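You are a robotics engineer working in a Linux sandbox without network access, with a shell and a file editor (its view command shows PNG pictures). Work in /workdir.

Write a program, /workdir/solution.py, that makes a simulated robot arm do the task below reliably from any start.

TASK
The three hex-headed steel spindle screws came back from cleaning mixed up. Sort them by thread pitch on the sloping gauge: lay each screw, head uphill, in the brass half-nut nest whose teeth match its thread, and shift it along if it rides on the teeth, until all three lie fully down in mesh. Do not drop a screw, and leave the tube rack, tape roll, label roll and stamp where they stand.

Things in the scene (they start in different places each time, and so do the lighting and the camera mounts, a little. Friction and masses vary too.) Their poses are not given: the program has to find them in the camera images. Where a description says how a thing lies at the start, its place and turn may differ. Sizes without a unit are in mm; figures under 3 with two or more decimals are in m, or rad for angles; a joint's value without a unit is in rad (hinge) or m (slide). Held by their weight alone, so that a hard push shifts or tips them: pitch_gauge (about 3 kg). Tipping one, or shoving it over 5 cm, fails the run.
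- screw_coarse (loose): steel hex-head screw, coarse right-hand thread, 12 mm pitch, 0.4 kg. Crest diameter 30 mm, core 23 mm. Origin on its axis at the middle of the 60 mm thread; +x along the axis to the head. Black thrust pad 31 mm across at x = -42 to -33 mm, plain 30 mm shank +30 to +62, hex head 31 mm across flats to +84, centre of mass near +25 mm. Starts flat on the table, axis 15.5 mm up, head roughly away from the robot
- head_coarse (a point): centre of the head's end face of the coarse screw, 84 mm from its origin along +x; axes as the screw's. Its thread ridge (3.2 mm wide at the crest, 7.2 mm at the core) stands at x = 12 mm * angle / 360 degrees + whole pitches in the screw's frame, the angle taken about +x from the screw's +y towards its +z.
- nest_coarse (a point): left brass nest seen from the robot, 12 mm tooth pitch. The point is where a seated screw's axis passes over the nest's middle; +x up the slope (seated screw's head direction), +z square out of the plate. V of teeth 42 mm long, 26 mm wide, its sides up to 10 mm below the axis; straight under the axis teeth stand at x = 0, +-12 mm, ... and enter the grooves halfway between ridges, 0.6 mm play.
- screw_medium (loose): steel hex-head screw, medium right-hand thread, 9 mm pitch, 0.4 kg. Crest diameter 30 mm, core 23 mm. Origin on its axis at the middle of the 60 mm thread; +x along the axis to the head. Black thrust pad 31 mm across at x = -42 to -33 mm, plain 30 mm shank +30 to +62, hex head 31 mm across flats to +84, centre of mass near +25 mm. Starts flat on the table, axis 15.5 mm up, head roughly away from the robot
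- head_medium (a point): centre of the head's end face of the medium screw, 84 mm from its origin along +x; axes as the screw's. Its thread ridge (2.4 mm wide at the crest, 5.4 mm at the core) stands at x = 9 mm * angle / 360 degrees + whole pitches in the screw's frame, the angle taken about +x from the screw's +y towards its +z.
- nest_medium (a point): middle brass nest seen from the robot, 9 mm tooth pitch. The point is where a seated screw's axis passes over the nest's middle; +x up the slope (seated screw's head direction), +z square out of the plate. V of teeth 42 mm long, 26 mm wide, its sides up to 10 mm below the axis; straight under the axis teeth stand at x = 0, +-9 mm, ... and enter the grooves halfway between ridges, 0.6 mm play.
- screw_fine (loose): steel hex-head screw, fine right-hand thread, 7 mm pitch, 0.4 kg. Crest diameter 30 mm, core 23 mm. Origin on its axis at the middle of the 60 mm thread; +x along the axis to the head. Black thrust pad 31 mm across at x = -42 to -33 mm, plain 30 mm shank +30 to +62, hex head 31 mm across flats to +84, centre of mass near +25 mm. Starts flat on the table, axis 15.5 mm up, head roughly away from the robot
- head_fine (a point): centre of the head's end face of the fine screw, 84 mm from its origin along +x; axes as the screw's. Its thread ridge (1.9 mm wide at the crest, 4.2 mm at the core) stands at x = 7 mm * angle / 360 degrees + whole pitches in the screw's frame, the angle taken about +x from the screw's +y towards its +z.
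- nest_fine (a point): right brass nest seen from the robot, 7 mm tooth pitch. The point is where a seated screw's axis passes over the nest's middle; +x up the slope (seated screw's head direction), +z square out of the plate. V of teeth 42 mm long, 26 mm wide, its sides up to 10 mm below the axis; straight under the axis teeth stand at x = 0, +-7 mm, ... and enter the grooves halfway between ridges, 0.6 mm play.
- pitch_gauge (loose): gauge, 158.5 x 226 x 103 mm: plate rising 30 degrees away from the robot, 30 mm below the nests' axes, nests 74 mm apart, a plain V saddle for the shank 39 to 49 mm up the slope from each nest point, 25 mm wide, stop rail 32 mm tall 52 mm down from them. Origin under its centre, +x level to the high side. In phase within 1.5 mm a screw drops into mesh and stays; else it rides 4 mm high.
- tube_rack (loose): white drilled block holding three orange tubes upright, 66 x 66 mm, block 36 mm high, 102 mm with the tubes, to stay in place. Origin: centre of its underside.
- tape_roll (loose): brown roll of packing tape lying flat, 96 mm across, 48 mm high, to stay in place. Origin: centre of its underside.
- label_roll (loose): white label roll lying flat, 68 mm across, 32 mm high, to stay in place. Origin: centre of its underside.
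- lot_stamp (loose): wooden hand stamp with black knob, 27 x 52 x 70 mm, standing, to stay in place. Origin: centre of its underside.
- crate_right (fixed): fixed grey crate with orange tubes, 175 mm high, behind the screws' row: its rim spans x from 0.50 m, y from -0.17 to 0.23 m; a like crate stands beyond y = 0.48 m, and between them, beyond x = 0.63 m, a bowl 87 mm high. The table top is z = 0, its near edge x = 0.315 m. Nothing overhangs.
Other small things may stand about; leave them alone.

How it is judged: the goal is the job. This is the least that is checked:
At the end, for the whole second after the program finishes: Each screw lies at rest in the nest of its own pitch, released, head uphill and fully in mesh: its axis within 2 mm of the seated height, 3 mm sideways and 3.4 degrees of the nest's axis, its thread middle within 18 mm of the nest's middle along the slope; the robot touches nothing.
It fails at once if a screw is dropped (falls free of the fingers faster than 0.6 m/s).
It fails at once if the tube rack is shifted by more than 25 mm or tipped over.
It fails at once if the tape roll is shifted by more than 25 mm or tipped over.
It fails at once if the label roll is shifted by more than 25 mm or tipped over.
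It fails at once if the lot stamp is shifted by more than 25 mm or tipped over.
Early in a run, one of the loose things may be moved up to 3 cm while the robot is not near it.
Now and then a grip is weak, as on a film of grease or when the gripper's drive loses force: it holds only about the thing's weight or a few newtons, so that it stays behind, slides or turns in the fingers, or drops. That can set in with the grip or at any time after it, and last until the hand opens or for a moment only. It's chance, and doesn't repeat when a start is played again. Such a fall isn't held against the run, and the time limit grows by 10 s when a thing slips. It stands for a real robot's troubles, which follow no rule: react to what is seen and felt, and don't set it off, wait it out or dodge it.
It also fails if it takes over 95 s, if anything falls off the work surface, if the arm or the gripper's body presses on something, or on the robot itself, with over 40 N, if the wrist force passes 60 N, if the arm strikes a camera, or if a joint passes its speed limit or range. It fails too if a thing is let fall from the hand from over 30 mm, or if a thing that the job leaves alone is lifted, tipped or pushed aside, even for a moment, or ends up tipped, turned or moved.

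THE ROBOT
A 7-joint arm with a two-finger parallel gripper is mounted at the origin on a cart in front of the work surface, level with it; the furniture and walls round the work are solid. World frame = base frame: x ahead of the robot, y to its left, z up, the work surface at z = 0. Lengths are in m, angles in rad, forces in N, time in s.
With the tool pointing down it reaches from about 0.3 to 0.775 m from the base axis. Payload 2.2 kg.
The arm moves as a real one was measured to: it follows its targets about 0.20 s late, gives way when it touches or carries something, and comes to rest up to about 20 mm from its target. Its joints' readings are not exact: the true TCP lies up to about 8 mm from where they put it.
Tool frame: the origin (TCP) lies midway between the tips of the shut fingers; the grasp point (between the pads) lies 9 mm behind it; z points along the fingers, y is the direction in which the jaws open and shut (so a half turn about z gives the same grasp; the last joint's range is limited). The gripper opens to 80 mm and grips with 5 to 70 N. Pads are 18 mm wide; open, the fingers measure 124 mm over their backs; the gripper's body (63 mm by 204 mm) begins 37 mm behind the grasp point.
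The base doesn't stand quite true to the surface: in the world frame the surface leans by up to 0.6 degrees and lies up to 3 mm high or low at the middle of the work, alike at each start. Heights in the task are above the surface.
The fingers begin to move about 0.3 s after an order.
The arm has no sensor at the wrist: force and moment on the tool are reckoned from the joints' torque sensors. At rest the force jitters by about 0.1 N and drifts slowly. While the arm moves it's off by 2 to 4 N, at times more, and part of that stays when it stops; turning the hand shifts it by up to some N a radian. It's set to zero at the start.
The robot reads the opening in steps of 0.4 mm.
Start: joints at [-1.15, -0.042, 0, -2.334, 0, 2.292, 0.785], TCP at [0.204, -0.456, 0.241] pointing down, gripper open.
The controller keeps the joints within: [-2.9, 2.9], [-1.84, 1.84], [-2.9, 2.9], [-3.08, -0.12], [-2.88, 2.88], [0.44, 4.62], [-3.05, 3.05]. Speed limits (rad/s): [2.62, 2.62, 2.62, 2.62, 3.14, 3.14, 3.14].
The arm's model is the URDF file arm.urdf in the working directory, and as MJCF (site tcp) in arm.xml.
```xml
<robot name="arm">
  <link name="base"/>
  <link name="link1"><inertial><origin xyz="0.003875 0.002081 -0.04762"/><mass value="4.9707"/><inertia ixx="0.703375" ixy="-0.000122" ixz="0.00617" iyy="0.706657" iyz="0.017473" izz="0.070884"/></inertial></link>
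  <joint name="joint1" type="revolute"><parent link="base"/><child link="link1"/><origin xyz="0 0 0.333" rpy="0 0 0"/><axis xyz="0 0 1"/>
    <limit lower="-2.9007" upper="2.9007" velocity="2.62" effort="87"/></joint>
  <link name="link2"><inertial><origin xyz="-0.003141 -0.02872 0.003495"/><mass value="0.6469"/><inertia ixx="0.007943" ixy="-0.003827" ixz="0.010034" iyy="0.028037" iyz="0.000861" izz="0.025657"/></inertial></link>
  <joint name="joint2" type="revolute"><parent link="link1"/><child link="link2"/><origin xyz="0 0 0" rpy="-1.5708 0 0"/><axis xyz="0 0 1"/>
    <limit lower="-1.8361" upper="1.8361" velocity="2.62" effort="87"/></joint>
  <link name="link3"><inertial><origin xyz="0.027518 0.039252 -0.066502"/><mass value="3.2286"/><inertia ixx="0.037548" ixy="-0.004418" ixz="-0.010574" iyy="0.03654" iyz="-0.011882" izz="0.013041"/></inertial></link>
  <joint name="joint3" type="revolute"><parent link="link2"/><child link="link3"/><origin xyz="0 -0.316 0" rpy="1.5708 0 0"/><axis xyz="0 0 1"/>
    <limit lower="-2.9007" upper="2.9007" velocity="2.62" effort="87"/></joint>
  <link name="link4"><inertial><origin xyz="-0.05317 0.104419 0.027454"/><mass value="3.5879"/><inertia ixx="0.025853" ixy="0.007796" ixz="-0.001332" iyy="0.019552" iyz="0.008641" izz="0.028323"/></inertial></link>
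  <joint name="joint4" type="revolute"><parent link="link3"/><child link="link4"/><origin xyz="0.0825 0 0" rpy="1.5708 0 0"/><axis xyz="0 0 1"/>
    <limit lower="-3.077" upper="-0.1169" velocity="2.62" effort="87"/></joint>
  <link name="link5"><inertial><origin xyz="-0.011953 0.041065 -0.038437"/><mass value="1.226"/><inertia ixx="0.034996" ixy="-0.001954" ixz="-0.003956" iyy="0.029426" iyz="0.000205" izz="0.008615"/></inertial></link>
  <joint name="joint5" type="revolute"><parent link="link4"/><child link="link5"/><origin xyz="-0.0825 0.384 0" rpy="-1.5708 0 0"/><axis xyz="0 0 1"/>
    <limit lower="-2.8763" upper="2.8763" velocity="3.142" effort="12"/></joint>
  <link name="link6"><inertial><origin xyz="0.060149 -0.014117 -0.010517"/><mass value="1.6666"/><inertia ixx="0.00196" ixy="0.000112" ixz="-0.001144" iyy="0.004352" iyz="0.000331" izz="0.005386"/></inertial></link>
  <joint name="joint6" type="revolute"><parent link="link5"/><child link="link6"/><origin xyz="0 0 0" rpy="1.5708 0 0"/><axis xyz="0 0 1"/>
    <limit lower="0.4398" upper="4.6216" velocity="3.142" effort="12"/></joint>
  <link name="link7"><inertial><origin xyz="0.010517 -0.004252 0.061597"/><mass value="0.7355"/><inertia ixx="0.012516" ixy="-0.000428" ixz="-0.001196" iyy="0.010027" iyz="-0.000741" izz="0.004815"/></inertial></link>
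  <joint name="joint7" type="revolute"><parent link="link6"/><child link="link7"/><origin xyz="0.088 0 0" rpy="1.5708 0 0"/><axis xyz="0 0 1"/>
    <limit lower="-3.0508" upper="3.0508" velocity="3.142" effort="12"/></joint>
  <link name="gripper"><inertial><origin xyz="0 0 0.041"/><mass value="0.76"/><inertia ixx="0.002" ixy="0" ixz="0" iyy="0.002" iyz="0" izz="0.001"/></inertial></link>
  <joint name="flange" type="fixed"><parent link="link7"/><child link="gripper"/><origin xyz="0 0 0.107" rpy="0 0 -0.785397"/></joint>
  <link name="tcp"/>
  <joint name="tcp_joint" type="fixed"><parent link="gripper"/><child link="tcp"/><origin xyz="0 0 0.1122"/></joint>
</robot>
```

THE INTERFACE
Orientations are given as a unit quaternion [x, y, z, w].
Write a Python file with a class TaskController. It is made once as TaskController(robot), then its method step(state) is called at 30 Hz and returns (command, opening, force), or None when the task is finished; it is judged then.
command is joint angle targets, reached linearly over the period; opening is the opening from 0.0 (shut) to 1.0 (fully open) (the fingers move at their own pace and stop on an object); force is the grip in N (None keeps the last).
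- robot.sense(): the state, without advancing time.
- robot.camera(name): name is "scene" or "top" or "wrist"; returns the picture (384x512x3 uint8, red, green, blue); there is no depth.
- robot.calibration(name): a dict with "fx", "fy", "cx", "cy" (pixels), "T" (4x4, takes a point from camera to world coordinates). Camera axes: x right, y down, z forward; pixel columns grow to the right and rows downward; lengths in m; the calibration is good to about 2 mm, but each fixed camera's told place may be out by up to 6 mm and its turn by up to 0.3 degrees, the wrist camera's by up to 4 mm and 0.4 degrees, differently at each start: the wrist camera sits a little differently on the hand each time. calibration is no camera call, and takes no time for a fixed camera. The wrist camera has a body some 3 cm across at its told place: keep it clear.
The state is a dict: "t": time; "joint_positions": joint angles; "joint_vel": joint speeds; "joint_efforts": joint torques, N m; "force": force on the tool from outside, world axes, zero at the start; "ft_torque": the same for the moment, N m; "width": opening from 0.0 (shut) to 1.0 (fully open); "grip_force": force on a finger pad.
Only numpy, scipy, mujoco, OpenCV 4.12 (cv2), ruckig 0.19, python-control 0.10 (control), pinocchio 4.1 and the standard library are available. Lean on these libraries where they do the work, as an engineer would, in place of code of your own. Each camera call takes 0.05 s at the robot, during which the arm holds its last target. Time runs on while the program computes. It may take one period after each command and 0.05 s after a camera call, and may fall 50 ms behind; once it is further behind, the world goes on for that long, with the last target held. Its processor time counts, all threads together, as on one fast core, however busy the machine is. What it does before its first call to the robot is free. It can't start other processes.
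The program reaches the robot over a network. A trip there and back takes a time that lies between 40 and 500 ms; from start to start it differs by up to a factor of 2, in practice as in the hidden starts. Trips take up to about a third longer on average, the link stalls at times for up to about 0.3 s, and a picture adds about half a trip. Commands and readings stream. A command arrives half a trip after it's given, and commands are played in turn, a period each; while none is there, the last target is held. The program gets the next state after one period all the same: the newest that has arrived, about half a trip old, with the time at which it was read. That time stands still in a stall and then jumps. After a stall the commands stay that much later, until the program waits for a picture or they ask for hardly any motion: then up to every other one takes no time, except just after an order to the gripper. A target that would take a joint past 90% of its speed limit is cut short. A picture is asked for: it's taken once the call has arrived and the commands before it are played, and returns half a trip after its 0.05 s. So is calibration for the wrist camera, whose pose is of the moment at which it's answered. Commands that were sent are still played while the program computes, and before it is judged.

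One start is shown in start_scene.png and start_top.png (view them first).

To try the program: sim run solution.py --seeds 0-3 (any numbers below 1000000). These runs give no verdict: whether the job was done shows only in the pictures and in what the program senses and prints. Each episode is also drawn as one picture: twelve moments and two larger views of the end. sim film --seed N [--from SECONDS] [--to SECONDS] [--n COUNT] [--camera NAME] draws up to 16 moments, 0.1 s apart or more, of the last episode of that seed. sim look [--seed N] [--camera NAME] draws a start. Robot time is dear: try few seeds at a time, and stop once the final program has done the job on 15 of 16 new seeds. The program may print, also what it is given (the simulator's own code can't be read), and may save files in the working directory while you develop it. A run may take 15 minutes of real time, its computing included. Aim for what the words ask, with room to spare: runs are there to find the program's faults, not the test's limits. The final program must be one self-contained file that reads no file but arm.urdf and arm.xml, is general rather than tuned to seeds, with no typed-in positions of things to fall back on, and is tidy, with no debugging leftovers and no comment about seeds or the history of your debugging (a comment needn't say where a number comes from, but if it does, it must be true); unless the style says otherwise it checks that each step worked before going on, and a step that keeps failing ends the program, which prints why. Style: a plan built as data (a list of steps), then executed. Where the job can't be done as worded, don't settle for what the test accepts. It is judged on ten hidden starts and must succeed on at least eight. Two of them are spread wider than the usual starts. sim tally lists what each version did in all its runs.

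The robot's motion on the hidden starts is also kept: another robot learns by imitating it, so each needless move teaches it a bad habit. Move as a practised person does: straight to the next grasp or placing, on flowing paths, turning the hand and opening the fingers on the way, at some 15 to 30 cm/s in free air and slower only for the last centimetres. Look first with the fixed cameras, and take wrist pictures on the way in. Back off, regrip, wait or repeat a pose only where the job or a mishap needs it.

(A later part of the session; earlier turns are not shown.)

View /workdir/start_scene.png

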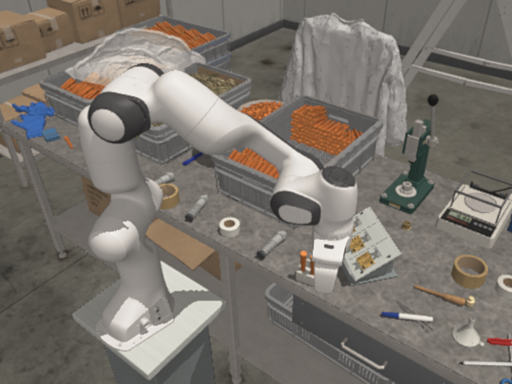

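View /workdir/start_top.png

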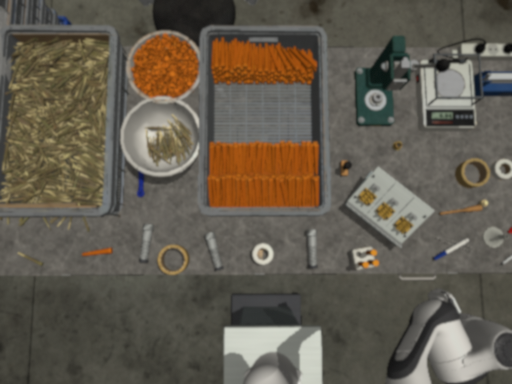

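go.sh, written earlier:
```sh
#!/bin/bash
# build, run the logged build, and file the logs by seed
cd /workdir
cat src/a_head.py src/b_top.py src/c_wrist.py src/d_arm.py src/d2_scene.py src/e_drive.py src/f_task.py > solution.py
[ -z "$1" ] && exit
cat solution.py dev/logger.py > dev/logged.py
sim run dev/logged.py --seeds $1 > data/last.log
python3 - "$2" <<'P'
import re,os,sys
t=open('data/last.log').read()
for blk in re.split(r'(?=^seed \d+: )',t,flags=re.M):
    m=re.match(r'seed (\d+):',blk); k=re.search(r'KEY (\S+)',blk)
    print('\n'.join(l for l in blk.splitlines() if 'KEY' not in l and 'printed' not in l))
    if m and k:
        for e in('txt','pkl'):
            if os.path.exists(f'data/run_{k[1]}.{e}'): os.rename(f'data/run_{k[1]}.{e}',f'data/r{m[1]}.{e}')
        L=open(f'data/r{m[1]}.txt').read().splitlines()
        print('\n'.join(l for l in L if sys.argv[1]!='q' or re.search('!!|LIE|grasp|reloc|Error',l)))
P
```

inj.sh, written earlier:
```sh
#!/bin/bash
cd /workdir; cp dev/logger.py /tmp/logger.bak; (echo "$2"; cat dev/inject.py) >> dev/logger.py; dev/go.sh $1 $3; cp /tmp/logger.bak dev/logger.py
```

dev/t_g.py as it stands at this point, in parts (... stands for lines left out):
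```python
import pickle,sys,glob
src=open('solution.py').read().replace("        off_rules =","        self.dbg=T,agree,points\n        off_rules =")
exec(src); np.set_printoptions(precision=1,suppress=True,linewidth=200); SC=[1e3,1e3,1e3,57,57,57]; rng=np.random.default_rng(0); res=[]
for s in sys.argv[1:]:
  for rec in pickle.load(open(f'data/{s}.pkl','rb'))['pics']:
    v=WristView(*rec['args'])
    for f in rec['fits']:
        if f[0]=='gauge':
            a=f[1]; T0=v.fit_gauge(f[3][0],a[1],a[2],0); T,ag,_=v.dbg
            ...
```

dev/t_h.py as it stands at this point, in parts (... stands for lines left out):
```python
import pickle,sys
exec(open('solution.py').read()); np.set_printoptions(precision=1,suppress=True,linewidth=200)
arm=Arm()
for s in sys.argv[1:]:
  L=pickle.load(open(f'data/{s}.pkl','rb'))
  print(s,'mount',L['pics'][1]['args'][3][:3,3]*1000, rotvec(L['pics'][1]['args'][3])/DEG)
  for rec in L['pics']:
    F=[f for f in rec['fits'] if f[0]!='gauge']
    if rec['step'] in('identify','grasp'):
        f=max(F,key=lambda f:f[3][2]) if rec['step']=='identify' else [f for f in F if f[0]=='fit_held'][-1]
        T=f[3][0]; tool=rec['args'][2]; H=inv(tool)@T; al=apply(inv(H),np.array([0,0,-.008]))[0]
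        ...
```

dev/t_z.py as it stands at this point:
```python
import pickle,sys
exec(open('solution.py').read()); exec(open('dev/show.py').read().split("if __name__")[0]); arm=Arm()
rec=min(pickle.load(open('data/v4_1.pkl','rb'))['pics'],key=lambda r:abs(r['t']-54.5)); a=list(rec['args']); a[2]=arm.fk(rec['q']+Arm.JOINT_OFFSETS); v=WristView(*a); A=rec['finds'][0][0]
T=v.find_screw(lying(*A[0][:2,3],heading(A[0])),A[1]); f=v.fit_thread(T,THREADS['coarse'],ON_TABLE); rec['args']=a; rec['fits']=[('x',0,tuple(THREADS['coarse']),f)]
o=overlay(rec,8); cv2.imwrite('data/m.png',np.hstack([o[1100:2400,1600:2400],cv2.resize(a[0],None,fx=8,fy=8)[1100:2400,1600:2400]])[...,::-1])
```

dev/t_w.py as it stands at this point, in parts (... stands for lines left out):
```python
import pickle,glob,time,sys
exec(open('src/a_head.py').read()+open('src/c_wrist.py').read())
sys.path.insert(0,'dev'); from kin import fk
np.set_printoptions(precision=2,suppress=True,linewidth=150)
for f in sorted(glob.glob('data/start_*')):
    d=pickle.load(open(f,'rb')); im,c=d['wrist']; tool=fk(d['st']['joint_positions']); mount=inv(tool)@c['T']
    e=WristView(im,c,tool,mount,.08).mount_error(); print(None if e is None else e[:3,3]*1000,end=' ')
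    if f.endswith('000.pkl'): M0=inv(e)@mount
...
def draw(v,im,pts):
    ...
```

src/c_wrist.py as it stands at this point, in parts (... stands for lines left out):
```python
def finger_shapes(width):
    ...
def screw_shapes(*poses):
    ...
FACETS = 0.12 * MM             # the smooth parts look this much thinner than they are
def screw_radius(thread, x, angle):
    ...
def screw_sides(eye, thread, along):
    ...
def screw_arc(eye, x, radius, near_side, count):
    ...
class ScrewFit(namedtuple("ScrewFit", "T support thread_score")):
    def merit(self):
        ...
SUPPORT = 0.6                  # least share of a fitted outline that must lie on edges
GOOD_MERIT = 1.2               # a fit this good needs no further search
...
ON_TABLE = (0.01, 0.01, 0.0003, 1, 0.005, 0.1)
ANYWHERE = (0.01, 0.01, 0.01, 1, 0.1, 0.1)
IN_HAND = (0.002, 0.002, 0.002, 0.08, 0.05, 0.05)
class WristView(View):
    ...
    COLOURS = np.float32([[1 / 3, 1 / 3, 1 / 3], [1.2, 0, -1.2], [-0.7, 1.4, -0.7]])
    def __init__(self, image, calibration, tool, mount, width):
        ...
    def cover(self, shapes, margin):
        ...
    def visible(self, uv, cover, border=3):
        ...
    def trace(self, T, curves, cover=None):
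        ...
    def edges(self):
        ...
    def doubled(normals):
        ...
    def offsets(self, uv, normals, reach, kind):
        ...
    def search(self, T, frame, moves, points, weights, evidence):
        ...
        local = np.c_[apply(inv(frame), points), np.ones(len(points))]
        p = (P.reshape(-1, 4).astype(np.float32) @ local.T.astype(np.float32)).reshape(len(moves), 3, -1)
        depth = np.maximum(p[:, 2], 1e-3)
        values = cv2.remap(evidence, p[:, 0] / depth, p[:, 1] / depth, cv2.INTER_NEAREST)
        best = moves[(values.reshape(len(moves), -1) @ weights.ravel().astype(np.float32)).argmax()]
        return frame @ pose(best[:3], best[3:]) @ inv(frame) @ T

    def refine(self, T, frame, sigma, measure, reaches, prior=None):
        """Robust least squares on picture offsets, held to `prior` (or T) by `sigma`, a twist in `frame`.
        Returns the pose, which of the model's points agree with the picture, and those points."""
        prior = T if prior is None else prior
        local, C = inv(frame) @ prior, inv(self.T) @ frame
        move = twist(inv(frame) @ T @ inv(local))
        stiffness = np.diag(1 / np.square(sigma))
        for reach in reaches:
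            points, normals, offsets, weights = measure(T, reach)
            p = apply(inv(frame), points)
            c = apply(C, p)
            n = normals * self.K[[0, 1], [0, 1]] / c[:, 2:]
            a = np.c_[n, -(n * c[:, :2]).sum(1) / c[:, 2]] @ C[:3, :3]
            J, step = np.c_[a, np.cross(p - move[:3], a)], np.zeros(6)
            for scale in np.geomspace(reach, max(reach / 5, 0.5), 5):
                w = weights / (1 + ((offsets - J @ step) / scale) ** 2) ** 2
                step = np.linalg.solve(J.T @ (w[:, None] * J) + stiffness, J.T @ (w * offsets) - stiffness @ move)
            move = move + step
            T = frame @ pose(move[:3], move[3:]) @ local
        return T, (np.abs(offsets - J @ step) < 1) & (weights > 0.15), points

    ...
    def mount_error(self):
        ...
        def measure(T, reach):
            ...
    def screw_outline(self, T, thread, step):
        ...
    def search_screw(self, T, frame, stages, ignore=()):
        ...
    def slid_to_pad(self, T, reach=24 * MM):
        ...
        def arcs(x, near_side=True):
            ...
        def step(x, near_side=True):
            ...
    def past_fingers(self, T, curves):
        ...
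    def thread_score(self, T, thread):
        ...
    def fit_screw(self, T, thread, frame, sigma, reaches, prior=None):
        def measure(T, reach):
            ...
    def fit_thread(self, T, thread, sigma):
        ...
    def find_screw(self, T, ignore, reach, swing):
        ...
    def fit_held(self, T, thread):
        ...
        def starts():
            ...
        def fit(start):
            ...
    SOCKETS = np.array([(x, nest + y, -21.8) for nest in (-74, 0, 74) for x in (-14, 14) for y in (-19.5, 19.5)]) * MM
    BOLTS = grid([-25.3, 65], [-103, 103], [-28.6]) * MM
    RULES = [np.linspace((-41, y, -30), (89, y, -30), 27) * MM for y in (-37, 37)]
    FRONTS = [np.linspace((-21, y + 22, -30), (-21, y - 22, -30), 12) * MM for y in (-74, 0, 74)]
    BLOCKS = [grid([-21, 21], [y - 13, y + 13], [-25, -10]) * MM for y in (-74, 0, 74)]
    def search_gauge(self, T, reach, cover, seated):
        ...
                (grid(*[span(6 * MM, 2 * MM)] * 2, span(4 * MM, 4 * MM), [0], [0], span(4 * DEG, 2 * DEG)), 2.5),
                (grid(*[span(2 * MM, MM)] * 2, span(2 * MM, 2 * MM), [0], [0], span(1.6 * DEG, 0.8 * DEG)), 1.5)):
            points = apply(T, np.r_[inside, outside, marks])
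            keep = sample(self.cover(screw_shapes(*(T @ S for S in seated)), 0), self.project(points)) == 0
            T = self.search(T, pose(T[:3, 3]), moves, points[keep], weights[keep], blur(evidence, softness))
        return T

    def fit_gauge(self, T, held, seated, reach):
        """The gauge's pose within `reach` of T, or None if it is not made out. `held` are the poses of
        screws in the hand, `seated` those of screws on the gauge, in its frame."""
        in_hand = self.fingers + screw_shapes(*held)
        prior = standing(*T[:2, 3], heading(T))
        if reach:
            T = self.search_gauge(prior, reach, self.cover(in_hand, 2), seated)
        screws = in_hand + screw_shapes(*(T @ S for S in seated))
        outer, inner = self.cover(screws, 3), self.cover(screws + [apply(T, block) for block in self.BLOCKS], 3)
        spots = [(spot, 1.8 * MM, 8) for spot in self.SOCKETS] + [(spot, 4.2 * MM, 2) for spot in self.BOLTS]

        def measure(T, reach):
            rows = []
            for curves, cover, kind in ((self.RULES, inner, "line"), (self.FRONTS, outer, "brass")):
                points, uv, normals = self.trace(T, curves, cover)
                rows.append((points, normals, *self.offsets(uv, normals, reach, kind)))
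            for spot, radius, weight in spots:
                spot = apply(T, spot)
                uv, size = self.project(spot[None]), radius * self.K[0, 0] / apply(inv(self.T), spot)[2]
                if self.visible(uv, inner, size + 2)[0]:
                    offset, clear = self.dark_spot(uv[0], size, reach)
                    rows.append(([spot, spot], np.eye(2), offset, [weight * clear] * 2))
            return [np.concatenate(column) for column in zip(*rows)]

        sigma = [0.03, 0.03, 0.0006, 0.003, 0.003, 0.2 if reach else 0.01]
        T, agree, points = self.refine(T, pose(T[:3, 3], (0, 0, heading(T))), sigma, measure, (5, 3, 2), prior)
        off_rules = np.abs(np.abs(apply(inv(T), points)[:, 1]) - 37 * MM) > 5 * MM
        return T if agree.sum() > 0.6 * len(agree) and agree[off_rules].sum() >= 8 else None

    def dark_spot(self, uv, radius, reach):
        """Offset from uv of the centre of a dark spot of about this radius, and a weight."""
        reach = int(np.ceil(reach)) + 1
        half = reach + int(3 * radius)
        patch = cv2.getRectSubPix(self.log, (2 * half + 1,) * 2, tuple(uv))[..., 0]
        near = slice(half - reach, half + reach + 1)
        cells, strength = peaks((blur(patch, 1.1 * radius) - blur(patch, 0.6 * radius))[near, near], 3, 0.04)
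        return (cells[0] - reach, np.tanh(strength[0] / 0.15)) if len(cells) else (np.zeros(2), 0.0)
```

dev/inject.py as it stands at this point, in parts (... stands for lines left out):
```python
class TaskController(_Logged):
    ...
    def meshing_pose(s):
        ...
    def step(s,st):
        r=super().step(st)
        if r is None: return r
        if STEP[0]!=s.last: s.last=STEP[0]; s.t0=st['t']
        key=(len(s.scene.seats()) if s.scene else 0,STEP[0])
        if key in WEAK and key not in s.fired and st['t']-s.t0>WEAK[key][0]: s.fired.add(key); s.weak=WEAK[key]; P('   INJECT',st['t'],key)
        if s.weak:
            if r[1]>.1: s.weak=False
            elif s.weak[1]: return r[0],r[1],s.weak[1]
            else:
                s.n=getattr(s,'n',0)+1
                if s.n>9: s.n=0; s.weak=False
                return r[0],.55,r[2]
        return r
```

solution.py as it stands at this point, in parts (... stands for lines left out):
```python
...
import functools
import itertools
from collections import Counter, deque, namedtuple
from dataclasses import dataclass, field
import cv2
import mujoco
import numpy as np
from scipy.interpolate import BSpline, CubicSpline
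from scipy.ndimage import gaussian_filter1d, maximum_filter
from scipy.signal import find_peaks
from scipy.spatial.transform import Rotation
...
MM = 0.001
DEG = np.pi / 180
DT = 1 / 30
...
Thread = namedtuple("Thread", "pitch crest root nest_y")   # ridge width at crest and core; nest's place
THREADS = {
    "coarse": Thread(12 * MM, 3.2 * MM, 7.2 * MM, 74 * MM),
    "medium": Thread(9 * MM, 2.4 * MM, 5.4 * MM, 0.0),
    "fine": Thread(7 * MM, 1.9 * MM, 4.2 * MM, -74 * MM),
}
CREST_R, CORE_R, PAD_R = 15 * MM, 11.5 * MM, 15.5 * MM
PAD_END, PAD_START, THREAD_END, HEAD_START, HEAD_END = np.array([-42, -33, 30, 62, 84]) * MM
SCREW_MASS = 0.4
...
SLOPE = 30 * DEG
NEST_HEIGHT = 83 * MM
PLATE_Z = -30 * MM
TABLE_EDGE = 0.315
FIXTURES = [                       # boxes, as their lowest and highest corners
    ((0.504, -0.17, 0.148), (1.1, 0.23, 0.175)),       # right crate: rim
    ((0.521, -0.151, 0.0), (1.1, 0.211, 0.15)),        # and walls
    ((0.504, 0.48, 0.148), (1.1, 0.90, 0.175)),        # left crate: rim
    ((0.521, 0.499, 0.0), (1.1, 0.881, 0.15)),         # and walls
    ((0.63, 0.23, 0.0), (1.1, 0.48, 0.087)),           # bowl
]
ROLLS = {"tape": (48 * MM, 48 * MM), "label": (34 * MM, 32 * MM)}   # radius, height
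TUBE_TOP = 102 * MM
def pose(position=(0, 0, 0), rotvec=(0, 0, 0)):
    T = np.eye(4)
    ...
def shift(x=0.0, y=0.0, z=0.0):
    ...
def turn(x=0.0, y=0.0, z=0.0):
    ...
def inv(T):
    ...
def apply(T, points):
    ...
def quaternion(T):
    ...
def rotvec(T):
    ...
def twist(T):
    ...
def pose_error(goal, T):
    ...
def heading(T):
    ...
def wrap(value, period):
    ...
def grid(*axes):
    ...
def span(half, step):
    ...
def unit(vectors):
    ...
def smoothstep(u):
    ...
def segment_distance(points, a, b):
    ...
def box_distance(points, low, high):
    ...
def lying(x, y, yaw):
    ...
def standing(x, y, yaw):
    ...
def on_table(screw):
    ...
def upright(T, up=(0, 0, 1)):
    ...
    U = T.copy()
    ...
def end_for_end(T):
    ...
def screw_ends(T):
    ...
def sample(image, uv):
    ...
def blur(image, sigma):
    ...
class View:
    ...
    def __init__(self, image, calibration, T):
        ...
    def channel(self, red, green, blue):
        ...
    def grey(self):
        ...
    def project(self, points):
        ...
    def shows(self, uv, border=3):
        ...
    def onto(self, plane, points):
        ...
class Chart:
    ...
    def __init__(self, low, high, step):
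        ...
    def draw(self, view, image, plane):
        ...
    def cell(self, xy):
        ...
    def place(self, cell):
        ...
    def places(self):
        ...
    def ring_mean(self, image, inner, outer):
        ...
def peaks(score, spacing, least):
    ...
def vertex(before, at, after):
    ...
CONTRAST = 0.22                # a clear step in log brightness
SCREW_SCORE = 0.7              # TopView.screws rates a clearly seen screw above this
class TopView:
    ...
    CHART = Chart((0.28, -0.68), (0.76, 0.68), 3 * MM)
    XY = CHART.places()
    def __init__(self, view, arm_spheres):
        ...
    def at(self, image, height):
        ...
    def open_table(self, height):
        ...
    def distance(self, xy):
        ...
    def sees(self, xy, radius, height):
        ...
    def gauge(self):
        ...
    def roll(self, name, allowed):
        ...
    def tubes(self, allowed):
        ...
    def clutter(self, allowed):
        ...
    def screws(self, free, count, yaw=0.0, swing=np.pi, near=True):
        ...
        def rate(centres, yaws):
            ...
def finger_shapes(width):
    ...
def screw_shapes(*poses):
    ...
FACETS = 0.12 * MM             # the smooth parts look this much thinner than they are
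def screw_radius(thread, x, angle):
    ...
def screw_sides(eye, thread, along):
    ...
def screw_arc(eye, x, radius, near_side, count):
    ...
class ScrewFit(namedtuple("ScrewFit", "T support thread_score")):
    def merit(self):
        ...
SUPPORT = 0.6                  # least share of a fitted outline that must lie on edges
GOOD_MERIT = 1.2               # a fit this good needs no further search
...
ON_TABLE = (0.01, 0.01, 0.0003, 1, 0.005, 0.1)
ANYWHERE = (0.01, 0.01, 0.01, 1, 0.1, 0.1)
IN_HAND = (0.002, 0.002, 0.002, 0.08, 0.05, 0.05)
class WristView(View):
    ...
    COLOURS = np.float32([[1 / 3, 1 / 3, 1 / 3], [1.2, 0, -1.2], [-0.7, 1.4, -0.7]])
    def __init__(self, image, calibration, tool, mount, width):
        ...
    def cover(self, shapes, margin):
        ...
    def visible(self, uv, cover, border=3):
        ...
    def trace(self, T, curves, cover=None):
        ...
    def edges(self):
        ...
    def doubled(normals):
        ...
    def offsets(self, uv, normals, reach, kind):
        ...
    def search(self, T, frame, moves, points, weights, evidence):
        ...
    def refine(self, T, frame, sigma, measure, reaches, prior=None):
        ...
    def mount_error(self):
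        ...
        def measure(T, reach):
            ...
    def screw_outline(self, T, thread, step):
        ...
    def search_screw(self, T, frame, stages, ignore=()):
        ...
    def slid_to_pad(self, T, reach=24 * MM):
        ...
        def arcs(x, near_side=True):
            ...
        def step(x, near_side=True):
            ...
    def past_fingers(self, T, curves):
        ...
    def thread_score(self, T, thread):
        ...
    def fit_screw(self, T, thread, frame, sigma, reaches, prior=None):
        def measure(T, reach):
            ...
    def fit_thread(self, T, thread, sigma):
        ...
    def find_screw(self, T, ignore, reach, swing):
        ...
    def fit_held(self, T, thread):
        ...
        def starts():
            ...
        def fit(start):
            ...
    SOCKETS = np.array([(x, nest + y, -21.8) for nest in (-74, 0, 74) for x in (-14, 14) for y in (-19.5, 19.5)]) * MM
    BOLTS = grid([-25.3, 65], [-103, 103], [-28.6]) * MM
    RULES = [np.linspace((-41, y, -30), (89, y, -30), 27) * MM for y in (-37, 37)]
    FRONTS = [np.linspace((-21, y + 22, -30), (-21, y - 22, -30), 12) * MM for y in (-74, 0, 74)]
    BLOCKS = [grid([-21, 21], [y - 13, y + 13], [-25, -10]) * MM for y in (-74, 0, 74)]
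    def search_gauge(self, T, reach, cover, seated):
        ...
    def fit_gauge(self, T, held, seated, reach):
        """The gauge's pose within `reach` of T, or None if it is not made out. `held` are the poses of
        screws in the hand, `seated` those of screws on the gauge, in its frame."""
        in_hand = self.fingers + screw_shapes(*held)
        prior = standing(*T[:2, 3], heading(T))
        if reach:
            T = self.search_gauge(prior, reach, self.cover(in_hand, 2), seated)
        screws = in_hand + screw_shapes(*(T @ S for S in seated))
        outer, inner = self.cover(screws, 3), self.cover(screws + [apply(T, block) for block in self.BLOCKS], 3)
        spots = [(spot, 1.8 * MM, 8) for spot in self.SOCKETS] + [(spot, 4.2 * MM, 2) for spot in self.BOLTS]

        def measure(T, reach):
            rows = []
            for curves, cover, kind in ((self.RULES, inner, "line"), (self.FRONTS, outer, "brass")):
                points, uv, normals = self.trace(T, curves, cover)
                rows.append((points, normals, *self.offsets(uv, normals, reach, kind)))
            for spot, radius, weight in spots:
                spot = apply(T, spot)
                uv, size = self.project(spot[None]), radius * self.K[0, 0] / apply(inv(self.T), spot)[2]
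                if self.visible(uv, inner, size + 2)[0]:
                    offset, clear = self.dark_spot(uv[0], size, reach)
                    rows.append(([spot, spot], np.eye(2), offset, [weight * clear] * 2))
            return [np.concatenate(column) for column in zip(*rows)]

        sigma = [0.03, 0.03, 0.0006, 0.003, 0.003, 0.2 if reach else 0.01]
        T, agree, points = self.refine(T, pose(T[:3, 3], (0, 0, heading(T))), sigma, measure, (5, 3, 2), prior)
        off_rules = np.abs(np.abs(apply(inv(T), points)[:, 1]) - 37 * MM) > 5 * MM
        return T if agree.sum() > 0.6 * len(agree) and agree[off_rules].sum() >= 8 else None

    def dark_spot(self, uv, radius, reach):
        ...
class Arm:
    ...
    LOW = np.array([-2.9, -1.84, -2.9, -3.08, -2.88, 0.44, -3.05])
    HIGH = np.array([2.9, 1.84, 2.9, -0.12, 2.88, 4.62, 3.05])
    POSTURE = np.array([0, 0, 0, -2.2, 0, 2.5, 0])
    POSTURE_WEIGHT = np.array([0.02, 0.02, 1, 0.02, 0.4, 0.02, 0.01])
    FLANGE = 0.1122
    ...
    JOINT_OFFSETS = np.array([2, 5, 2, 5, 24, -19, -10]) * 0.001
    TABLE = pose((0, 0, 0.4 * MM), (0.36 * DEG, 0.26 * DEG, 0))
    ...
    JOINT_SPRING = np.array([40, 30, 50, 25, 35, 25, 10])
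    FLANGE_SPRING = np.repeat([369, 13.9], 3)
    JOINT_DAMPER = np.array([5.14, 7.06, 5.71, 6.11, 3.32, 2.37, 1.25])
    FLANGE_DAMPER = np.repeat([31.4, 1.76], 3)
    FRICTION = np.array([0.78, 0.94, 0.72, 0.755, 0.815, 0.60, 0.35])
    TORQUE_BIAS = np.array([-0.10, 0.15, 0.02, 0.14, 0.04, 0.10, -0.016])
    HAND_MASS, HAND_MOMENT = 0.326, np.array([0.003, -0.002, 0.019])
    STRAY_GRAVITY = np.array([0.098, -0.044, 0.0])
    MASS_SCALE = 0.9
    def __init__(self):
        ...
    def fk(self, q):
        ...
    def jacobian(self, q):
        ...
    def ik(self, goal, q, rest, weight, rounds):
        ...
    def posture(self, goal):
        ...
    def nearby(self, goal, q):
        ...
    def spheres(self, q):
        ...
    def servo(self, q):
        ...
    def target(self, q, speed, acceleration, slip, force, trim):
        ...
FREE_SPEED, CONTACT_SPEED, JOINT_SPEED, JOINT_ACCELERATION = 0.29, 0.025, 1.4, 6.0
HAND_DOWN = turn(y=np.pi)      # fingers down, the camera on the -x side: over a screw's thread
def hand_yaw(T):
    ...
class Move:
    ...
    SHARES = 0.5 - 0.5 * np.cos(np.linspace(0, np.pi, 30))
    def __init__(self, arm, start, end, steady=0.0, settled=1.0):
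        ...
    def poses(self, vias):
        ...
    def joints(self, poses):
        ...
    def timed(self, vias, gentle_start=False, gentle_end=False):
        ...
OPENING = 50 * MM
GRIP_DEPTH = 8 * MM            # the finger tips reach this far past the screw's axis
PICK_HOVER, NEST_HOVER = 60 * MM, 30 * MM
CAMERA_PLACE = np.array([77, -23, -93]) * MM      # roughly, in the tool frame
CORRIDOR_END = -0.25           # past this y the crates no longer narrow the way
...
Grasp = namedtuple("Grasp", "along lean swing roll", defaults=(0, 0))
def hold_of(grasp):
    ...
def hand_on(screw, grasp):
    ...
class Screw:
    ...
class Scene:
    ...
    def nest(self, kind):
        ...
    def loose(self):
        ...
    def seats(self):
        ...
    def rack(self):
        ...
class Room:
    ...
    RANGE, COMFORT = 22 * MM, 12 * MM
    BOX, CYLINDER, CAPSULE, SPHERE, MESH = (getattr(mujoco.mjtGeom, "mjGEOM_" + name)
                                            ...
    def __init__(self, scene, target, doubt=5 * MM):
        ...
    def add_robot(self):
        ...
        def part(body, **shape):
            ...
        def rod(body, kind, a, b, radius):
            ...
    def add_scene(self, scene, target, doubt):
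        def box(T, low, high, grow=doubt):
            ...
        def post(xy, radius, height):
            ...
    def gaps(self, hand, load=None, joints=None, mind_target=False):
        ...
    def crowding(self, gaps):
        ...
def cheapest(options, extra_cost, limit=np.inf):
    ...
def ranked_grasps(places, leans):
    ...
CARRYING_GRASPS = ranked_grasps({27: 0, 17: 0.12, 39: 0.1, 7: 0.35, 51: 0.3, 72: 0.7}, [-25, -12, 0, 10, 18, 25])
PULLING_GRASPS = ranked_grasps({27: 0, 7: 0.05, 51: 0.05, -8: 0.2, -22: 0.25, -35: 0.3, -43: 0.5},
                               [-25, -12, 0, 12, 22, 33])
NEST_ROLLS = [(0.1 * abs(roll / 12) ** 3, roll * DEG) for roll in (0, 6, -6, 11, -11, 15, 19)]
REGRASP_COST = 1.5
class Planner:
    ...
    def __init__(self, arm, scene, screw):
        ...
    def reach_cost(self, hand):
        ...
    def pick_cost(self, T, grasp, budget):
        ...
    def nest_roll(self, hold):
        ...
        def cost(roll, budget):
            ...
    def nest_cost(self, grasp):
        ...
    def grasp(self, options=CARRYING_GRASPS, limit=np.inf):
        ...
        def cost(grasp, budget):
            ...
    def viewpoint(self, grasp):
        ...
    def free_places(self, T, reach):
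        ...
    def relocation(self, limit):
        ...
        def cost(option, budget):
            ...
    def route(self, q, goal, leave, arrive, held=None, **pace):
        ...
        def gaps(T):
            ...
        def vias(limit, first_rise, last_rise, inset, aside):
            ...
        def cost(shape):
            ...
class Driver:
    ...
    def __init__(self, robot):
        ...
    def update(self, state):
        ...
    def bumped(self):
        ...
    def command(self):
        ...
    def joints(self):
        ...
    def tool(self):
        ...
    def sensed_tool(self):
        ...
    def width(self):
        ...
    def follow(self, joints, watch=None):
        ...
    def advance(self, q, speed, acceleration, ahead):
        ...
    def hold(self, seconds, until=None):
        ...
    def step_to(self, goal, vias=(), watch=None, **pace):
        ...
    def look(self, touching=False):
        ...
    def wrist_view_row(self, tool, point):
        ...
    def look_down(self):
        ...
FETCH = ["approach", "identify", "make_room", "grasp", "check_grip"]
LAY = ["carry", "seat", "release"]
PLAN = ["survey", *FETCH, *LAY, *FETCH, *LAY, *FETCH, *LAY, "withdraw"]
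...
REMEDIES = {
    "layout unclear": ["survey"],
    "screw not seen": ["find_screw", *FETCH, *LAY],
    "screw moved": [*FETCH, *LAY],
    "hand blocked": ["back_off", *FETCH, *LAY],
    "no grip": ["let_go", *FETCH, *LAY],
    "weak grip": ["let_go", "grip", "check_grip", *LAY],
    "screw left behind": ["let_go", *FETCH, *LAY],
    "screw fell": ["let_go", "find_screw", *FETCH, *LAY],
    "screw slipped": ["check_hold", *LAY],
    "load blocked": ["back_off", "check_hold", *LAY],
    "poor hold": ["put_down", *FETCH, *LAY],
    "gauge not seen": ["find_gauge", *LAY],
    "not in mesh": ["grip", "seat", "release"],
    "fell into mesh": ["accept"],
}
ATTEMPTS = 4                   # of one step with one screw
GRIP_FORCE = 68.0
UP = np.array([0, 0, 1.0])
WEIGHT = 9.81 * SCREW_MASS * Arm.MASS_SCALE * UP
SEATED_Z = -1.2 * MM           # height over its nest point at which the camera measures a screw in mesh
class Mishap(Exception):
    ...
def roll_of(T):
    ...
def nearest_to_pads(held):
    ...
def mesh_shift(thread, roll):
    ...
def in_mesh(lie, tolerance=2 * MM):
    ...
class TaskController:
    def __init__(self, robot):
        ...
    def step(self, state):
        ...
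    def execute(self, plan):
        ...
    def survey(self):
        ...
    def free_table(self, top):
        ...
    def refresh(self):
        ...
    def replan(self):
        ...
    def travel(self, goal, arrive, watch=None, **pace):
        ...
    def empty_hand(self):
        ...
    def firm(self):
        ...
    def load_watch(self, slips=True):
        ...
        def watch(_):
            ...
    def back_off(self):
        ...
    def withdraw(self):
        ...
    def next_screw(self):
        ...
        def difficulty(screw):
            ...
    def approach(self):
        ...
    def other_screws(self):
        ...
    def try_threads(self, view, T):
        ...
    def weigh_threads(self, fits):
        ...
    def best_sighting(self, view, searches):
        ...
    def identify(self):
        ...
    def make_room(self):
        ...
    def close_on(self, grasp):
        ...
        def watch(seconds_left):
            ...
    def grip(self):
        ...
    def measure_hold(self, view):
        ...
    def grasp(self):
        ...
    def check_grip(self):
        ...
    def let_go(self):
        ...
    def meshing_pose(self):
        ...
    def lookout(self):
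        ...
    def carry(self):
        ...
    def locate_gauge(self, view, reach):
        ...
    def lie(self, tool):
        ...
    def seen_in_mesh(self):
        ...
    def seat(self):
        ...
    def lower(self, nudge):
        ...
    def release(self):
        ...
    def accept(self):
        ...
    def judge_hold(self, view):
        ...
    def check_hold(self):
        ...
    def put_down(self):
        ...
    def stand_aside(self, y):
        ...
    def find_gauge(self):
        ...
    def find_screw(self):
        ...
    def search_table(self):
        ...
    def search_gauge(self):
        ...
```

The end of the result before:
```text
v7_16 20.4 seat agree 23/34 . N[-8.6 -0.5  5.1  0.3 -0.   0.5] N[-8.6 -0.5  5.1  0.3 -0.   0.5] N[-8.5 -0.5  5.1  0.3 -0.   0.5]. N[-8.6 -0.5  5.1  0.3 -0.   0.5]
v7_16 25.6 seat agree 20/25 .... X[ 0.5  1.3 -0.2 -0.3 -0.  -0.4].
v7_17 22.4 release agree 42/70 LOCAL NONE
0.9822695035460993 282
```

```bash
cd /workdir && cat > dev/t_g2.py <<'E'
import pickle,sys,glob
src=open('solution.py').read().replace("        off_rules =","        self.dbg=T,agree,points\n        off_rules =")
exec(src); ims=[]
for s,t in(('v7_16',20.4),('v7_16',25.6),('v7_17',22.4),('v7_22',35.1)):
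    rec=min(pickle.load(open(f'data/{s}.pkl','rb'))['pics'],key=lambda r:abs(r['t']-t)); v=WristView(*rec['args']); f=[f for f in rec['fits'] if f[0]=='gauge'][0]
    v.fit_gauge(f[3][0],f[1][1],f[1][2],0); T,ag,P=v.dbg; o=cv2.resize(rec['args'][0],None,fx=2,fy=2,interpolation=cv2.INTER_CUBIC)
    for p,a in zip((v.project(P)*2+.5).round().astype(int),ag): cv2.circle(o,p,2,(0,255,0) if a else (255,0,0),-1)
    ims.append(o)
cv2.imwrite('data/m.png',np.vstack([np.hstack(ims[:2]),np.hstack(ims[2:])])[...,::-1])
E
python3 dev/t_g2.py
```

View /workdir/data/m.png

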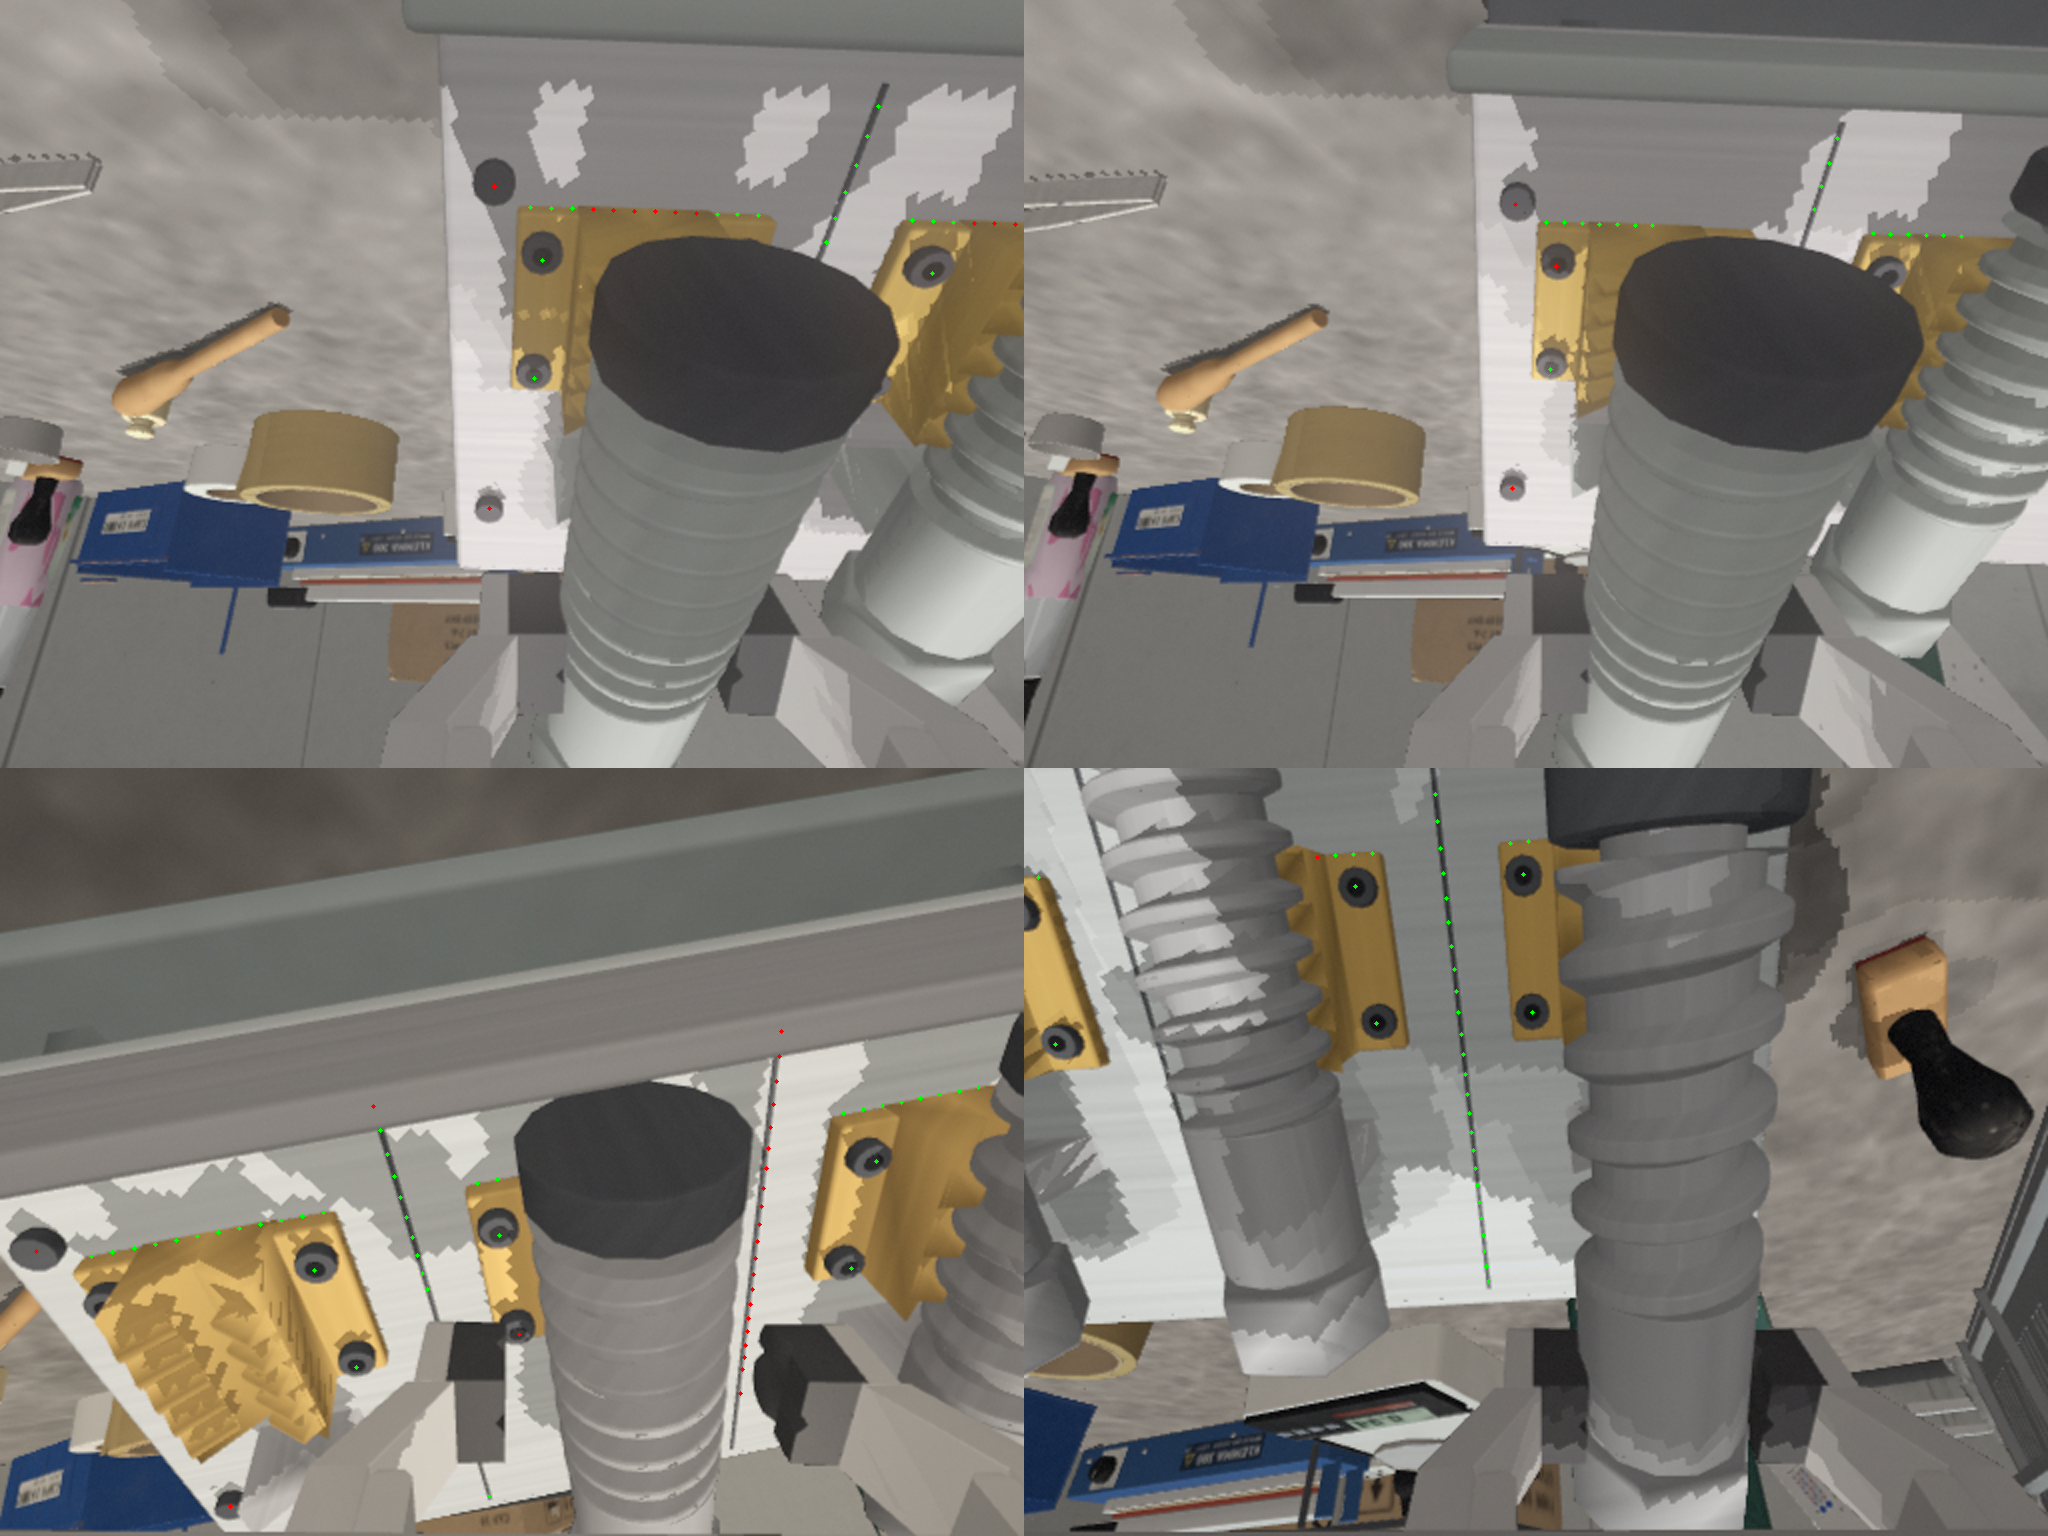

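```bash
cd /workdir && python3 - <<'E'
exec(open('dev/ed.py').read())
e=Ed('c_wrist.py')
e.rep("def refine(self, T, frame, sigma, measure, reaches, prior=None):","def refine(self, T, frame, sigma, measure, reaches, prior=None, slack=1.0):")
e.rep("which of the model's points agree with the picture, and those points.","which of the model's points agree with the picture within `slack`, and the points.")
e.rep("(np.abs(offsets - J @ step) < 1)","(np.abs(offsets - J @ step) < slack)")
e.between("    def fit_gauge(","    def dark_spot(",'''    def fit_gauge(self, T, held, seated, reach):
        """The gauge's pose within `reach` of T, or None if it is not made out. `held` are the poses of screws
        in the hand, `seated` those of screws on the gauge, in its frame."""
        in_hand = self.fingers + screw_shapes(*held)
        prior, starts = standing(*T[:2, 3], heading(T)), [T]
        frame = pose(prior[:3, 3], (0, 0, heading(T)))
        sigma = [0.03, 0.03, 0.0008, 0.004, 0.004, 0.2 if reach else 0.01]
        if reach:
            found = self.search_gauge(prior, reach, self.cover(in_hand, 2), seated)
            starts = [found, T] + [shift(*frame[:3, 0] * d * MM) @ found for d in (4, -4, 8, -8, 12, -12)]
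        for start in starts:
            measure = self.gauge_measure(start, in_hand + screw_shapes(*(start @ S for S in seated)))
            T, agree, points = self.refine(start, frame, sigma, measure, (5, 3, 2), prior, 1.5)
            off_rules = agree[np.abs(np.abs(apply(inv(T), points)[:, 1]) - 37 * MM) > 5 * MM]
            if agree.sum() > 0.6 * len(agree) and off_rules.sum() >= max(8, 0.6 * len(off_rules)):
                return T
        return None

    def gauge_measure(self, T, hiding):
        """A measure for refine: the gauge's rules, brass edges and bolts that the shapes `hiding` leave in view."""
        outer, inner = self.cover(hiding, 3), self.cover(hiding + [apply(T, block) for block in self.BLOCKS], 3)
        spots = [(spot, 1.8 * MM, 8) for spot in self.SOCKETS] + [(spot, 4.2 * MM, 2) for spot in self.BOLTS]

        def measure(T, reach):
            rows = []
            for curves, cover, kind in ((self.RULES, inner, "line"), (self.FRONTS, outer, "brass")):
                points, uv, normals = self.trace(T, curves, cover)
                rows.append((points, normals, *self.offsets(uv, normals, reach, kind)))
            for spot, radius, weight in spots:
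                spot = apply(T, spot)
                uv, size = self.project(spot[None]), radius * self.K[0, 0] / apply(inv(self.T), spot)[2]
                if self.visible(uv, inner, size + 2)[0]:
                    offset, clear = self.dark_spot(uv[0], size, reach)
                    rows.append(([spot, spot], np.eye(2), offset, [weight * clear] * 2))
            return [np.concatenate(column) for column in zip(*rows)]
        return measure

''')
e.save()
E
dev/go.sh; sed -i 's/replace("        off_rules =","        self.dbg=T,agree,points\\n        off_rules =")/replace("            off_rules =","            self.dbg=T,agree,points\\n            off_rules =")/' dev/t_g.py;  OMP_NUM_THREADS=1 python3 dev/t_g.py v7_{16..23} v5_2 v5_5 v5_7 v5_12 v6_8 v6_13
python3 - <<'E'
s=open('dev/inject.py').read()
s=s.replace("st['t']-s.t0>WEAK[key][0]:","(st['t']-s.t0>WEAK[key][0] if abs(WEAK[key][0])>.3 or WEAK[key][0]<=0 else np.linalg.norm((s.lie(s.driver.sensed_tool()))[:3,3])<WEAK[key][0]):")
open('dev/inject.py','w').write(s)
E
dev/inj.sh 21 "PHASE={}; WEAK={(0,'carry'):(0.05,0),(1,'carry'):(0.075,0),(2,'check_grip'):(-1,5)}"
```

```text
v7_16 25.6 seat agree 20/25 .... X[ 0.1  1.3 -0.  -0.1  0.  -0.1] X[ 0.1  1.3  0.  -0.1  0.  -0.1]
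v7_19 21.8 seat agree 62/72 ... N[ 8.9  0.2 -4.6 -0.4 -0.  -0.3] N[-6.7  0.2  4.4 -0.4 -0.  -0.3].
v6_13 11.6 seat agree 71/85 LOCAL NONE
0.9855072463768116 276

seed 21: ran (42.17 s, 2.51 s of it while the program computed)
  peaks (forces smoothed over 0.04 s; joint_speed as a share of its limit): {'wrist_N': 14.0, 'joint_speed': 0.45}
seed 21 drawn, picture: /workdir/pics/film_79_21.png
1 run
  0.0 survey w 79.8 F 0 
  0.3 approach w 79.8 F 0 
  3.8 identify w 50.1 F 0 
     find d [ 0.9 -4.3 -0.  -0.  -0.  -1.5] cpu 0.01
     fit_thread 12 sup 0.70 thr 0.23 roll 122 cpu 0.01
     fit_thread 9 sup 0.89 thr 0.55 roll 2 cpu 0.01
     fit_thread 7 sup 0.70 thr 0.24 roll -158 cpu 0.01
     find d [ 0.9 -4.2  0.1 -0.  -0.  -1.3] cpu 0.02
     fit_thread 12 sup 0.70 thr 0.23 roll 122 cpu 0.01
     fit_thread 9 sup 0.89 thr 0.56 roll 2 cpu 0.01
     fit_thread 7 sup 0.69 thr 0.23 roll -156 cpu 0.01
     find d [16.1 18.7  0.   0.  -0.   6.5] cpu 0.01
     fit_thread 12 sup 0.33 thr 0.04 roll 147 cpu 0.01
     fit_thread 9 sup 0.31 thr -0.00 roll -128 cpu 0.01
     fit_thread 7 sup 0.31 thr -0.00 roll -161 cpu 0.01
     find d [ 2.1 -0.2  0.  -0.  -0.  -2.6] cpu 0.01
     fit_thread 12 sup 0.19 thr 0.07 roll 28 cpu 0.01
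     fit_thread 9 sup 0.20 thr 0.05 roll 29 cpu 0.01
     fit_thread 7 sup 0.19 thr 0.08 roll 67 cpu 0.01
  4.1 make_room w 50.1 F 0 
  4.1 grasp w 50.1 F 0 ((27, 0, 0, 0), 'medium', array([401.9, 100.3]))
  5.6 check_grip w 28.5 F 68 
     fit_held 9 sup 0.93 thr 0.73 d [-0.1  0.1 -0.2  3.2 -0.2  0.1] cpu 0.02
  5.8 carry w 28.5 F 68 
   INJECT 8.4833 (0, 'carry')
  8.8 seat w 28.5 F 68 
     fit_held 9 sup 0.86 thr 0.90 d [ 4.   0.2  6.   3.  -0.8 -0.4] cpu 0.02
     gauge [ 5.2 -5.6 -0.3  0.2 -0.   0. ] cpu 0.02
!! 10.1 s, step seat: screw fell
 10.1 let_go w 0.4 F 7 
 10.1 find_screw w 0.4 F 7 
     gauge [-2.3 -0.6 -0.7 -0.1  0.1 -0. ] cpu 0.01
     find d [ 2.4  0.3 -1.9  0.  -1.  -0.2] cpu 0.02
     fit_thread 12 sup 0.74 thr 0.29 roll 179 cpu 0.01
     fit_thread 9 sup 0.91 thr 0.73 roll 12 cpu 0.01
     fit_thread 7 sup 0.71 thr 0.21 roll -107 cpu 0.00
!! 11.3 s, step find_screw: fell into mesh
 11.3 approach w 50.1 F 0 
 13.3 identify w 50.1 F 0 
     find d [-0.5 -2.5 -0.  -0.   0.1  0.6] cpu 0.01
     fit_thread 12 sup 0.91 thr 0.60 roll -5 cpu 0.01
     fit_thread 7 sup 0.69 thr 0.19 roll 98 cpu 0.01
 13.5 make_room w 50.1 F 0 
 13.5 grasp w 50.1 F 0 ((39, 0, 0, 0), 'coarse', array([ 405.4, -162.1]))
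 15.0 check_grip w 28.9 F 68 
     fit_held 12 sup 0.87 thr 0.72 d [-0.1  0.5 -0.5  0.7 -0.2 -0.4] cpu 0.02
 15.2 carry w 28.9 F 68 
   INJECT 17.1 (1, 'carry')
!! 17.9 s, step carry: screw slipped
 17.9 check_hold w 41.3 F 0 
!! 18.1 s, step check_hold: screw fell
 18.1 let_go w 20.1 F 0 
 18.1 find_screw w 20.1 F 0 
     gauge [-0.6 -0.1 -0.6 -0.  -0.  -0. ] cpu 0.01
     find d [ 0.9  8.6 -3.3  0.   6.2  2.5] cpu 0.03
     fit_thread 12 sup 0.53 thr 0.14 roll -71 cpu 0.01
     fit_thread 7 sup 0.57 thr 0.23 roll -106 cpu 0.01
     find d [ 0.9  0.1 -1.2 -0.   1.2  0.6] cpu 0.01
     fit_thread 12 sup 0.94 thr 0.77 roll -6 cpu 0.01
     fit_thread 7 sup 0.71 thr 0.17 roll -139 cpu 0.01
!! 19.6 s, step find_screw: fell into mesh
 19.6 approach w 50.1 F 0 
 23.1 identify w 50.1 F 0 
     find d [22.7 -3.3 -0.1 -0.  -0.  -1.3] cpu 0.01
     fit_thread 7 sup 0.85 thr 0.55 roll -13 cpu 0.01
     find d [22.7 -3.3 -0.1 -0.  -0.  -1.3] cpu 0.02
     fit_thread 7 sup 0.85 thr 0.56 roll -13 cpu 0.01
     find d [ 3.  -5.8 -0.   0.   0.  -0.5] cpu 0.01
     fit_thread 7 sup 0.32 thr 0.30 roll 166 cpu 0.01
     find d [-30.4  -2.3  -0.    0.   -0.    3.8] cpu 0.01
     fit_thread 7 sup 0.22 thr 0.01 roll -46 cpu 0.01
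 23.3 make_room w 50.1 F 0 
     reloc ((-43, 12, -18, -6), array([530. , 354.4]), 10, 0.012) cpu 0.30
 27.3 let_go w 29.7 F 70 
!! 27.9 s, step make_room: screw moved
 27.9 approach w 44.3 F 0 
 29.3 identify w 50.1 F 0 
     find d [-1.  -0.9  0.   0.   0.   0.3] cpu 0.01
     fit_thread 7 sup 0.93 thr 0.55 roll 0 cpu 0.00
     find d [-1.  -0.9  0.   0.   0.   0.3] cpu 0.02
     fit_thread 7 sup 0.93 thr 0.55 roll 0 cpu 0.01
     find d [ 9.8 -3.7 -0.   0.  -0.   0.5] cpu 0.01
     fit_thread 7 sup 0.29 thr 0.19 roll 144 cpu 0.01
     find d [14.1  3.  -0.   0.  -0.  -0.1] cpu 0.01
     fit_thread 7 sup 0.23 thr 0.09 roll -114 cpu 0.01
 29.5 make_room w 50.1 F 0 
 29.5 grasp w 50.1 F 0 ((27, 0, 0, 0), 'fine', array([529.2, 353.3]))
 30.9 check_grip w 28.9 F 41 
   INJECT 30.95 (2, 'check_grip')
!! 31.2 s, step check_grip: weak grip
 31.2 let_go w 29.7 F 5 
 32.4 check_grip w 28.9 F 42 
     fit_held 7 sup 0.90 thr 0.66 d [-0.2  0.2 -0.1  4.  -0.2 -0.2] cpu 0.02
 32.6 carry w 28.5 F 68 
!! 33.7 s, step carry: screw slipped
 33.7 check_hold w 28.5 F 68 
     fit_held 7 sup 0.96 thr 0.75 d [-0.1 -0.   2.   1.8 -2.5 -0.2] cpu 0.02
 33.9 carry w 28.5 F 68 
 38.2 seat w 28.5 F 68 
     fit_held 7 sup 0.95 thr 0.87 d [ 0.1  0.  -0.1  1.  -0.   0.1] cpu 0.03
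     gauge [ 0.1 -0.2  0.2  0.1 -0.1  0.1] cpu 0.01
 39.3 release w 28.5 F 68 
     LIE felt fine True [-1.8  0.1 -1.6] ang [-0.  0.] phase err 0.1
     fit_held 7 sup 0.96 thr 0.91 d [ 1.3 -0.   0.4  0.1  0.1  0.1] cpu 0.02
     gauge [-0.1 -0.  -0.1 -0.1  0.1 -0. ] cpu 0.01
     LIE seen fine True [-2.5  0.2 -1.8] ang [-0.1  0. ] phase err -0.6
 40.0 withdraw w 49.7 F 0 
!! All three screws lie in mesh.
```

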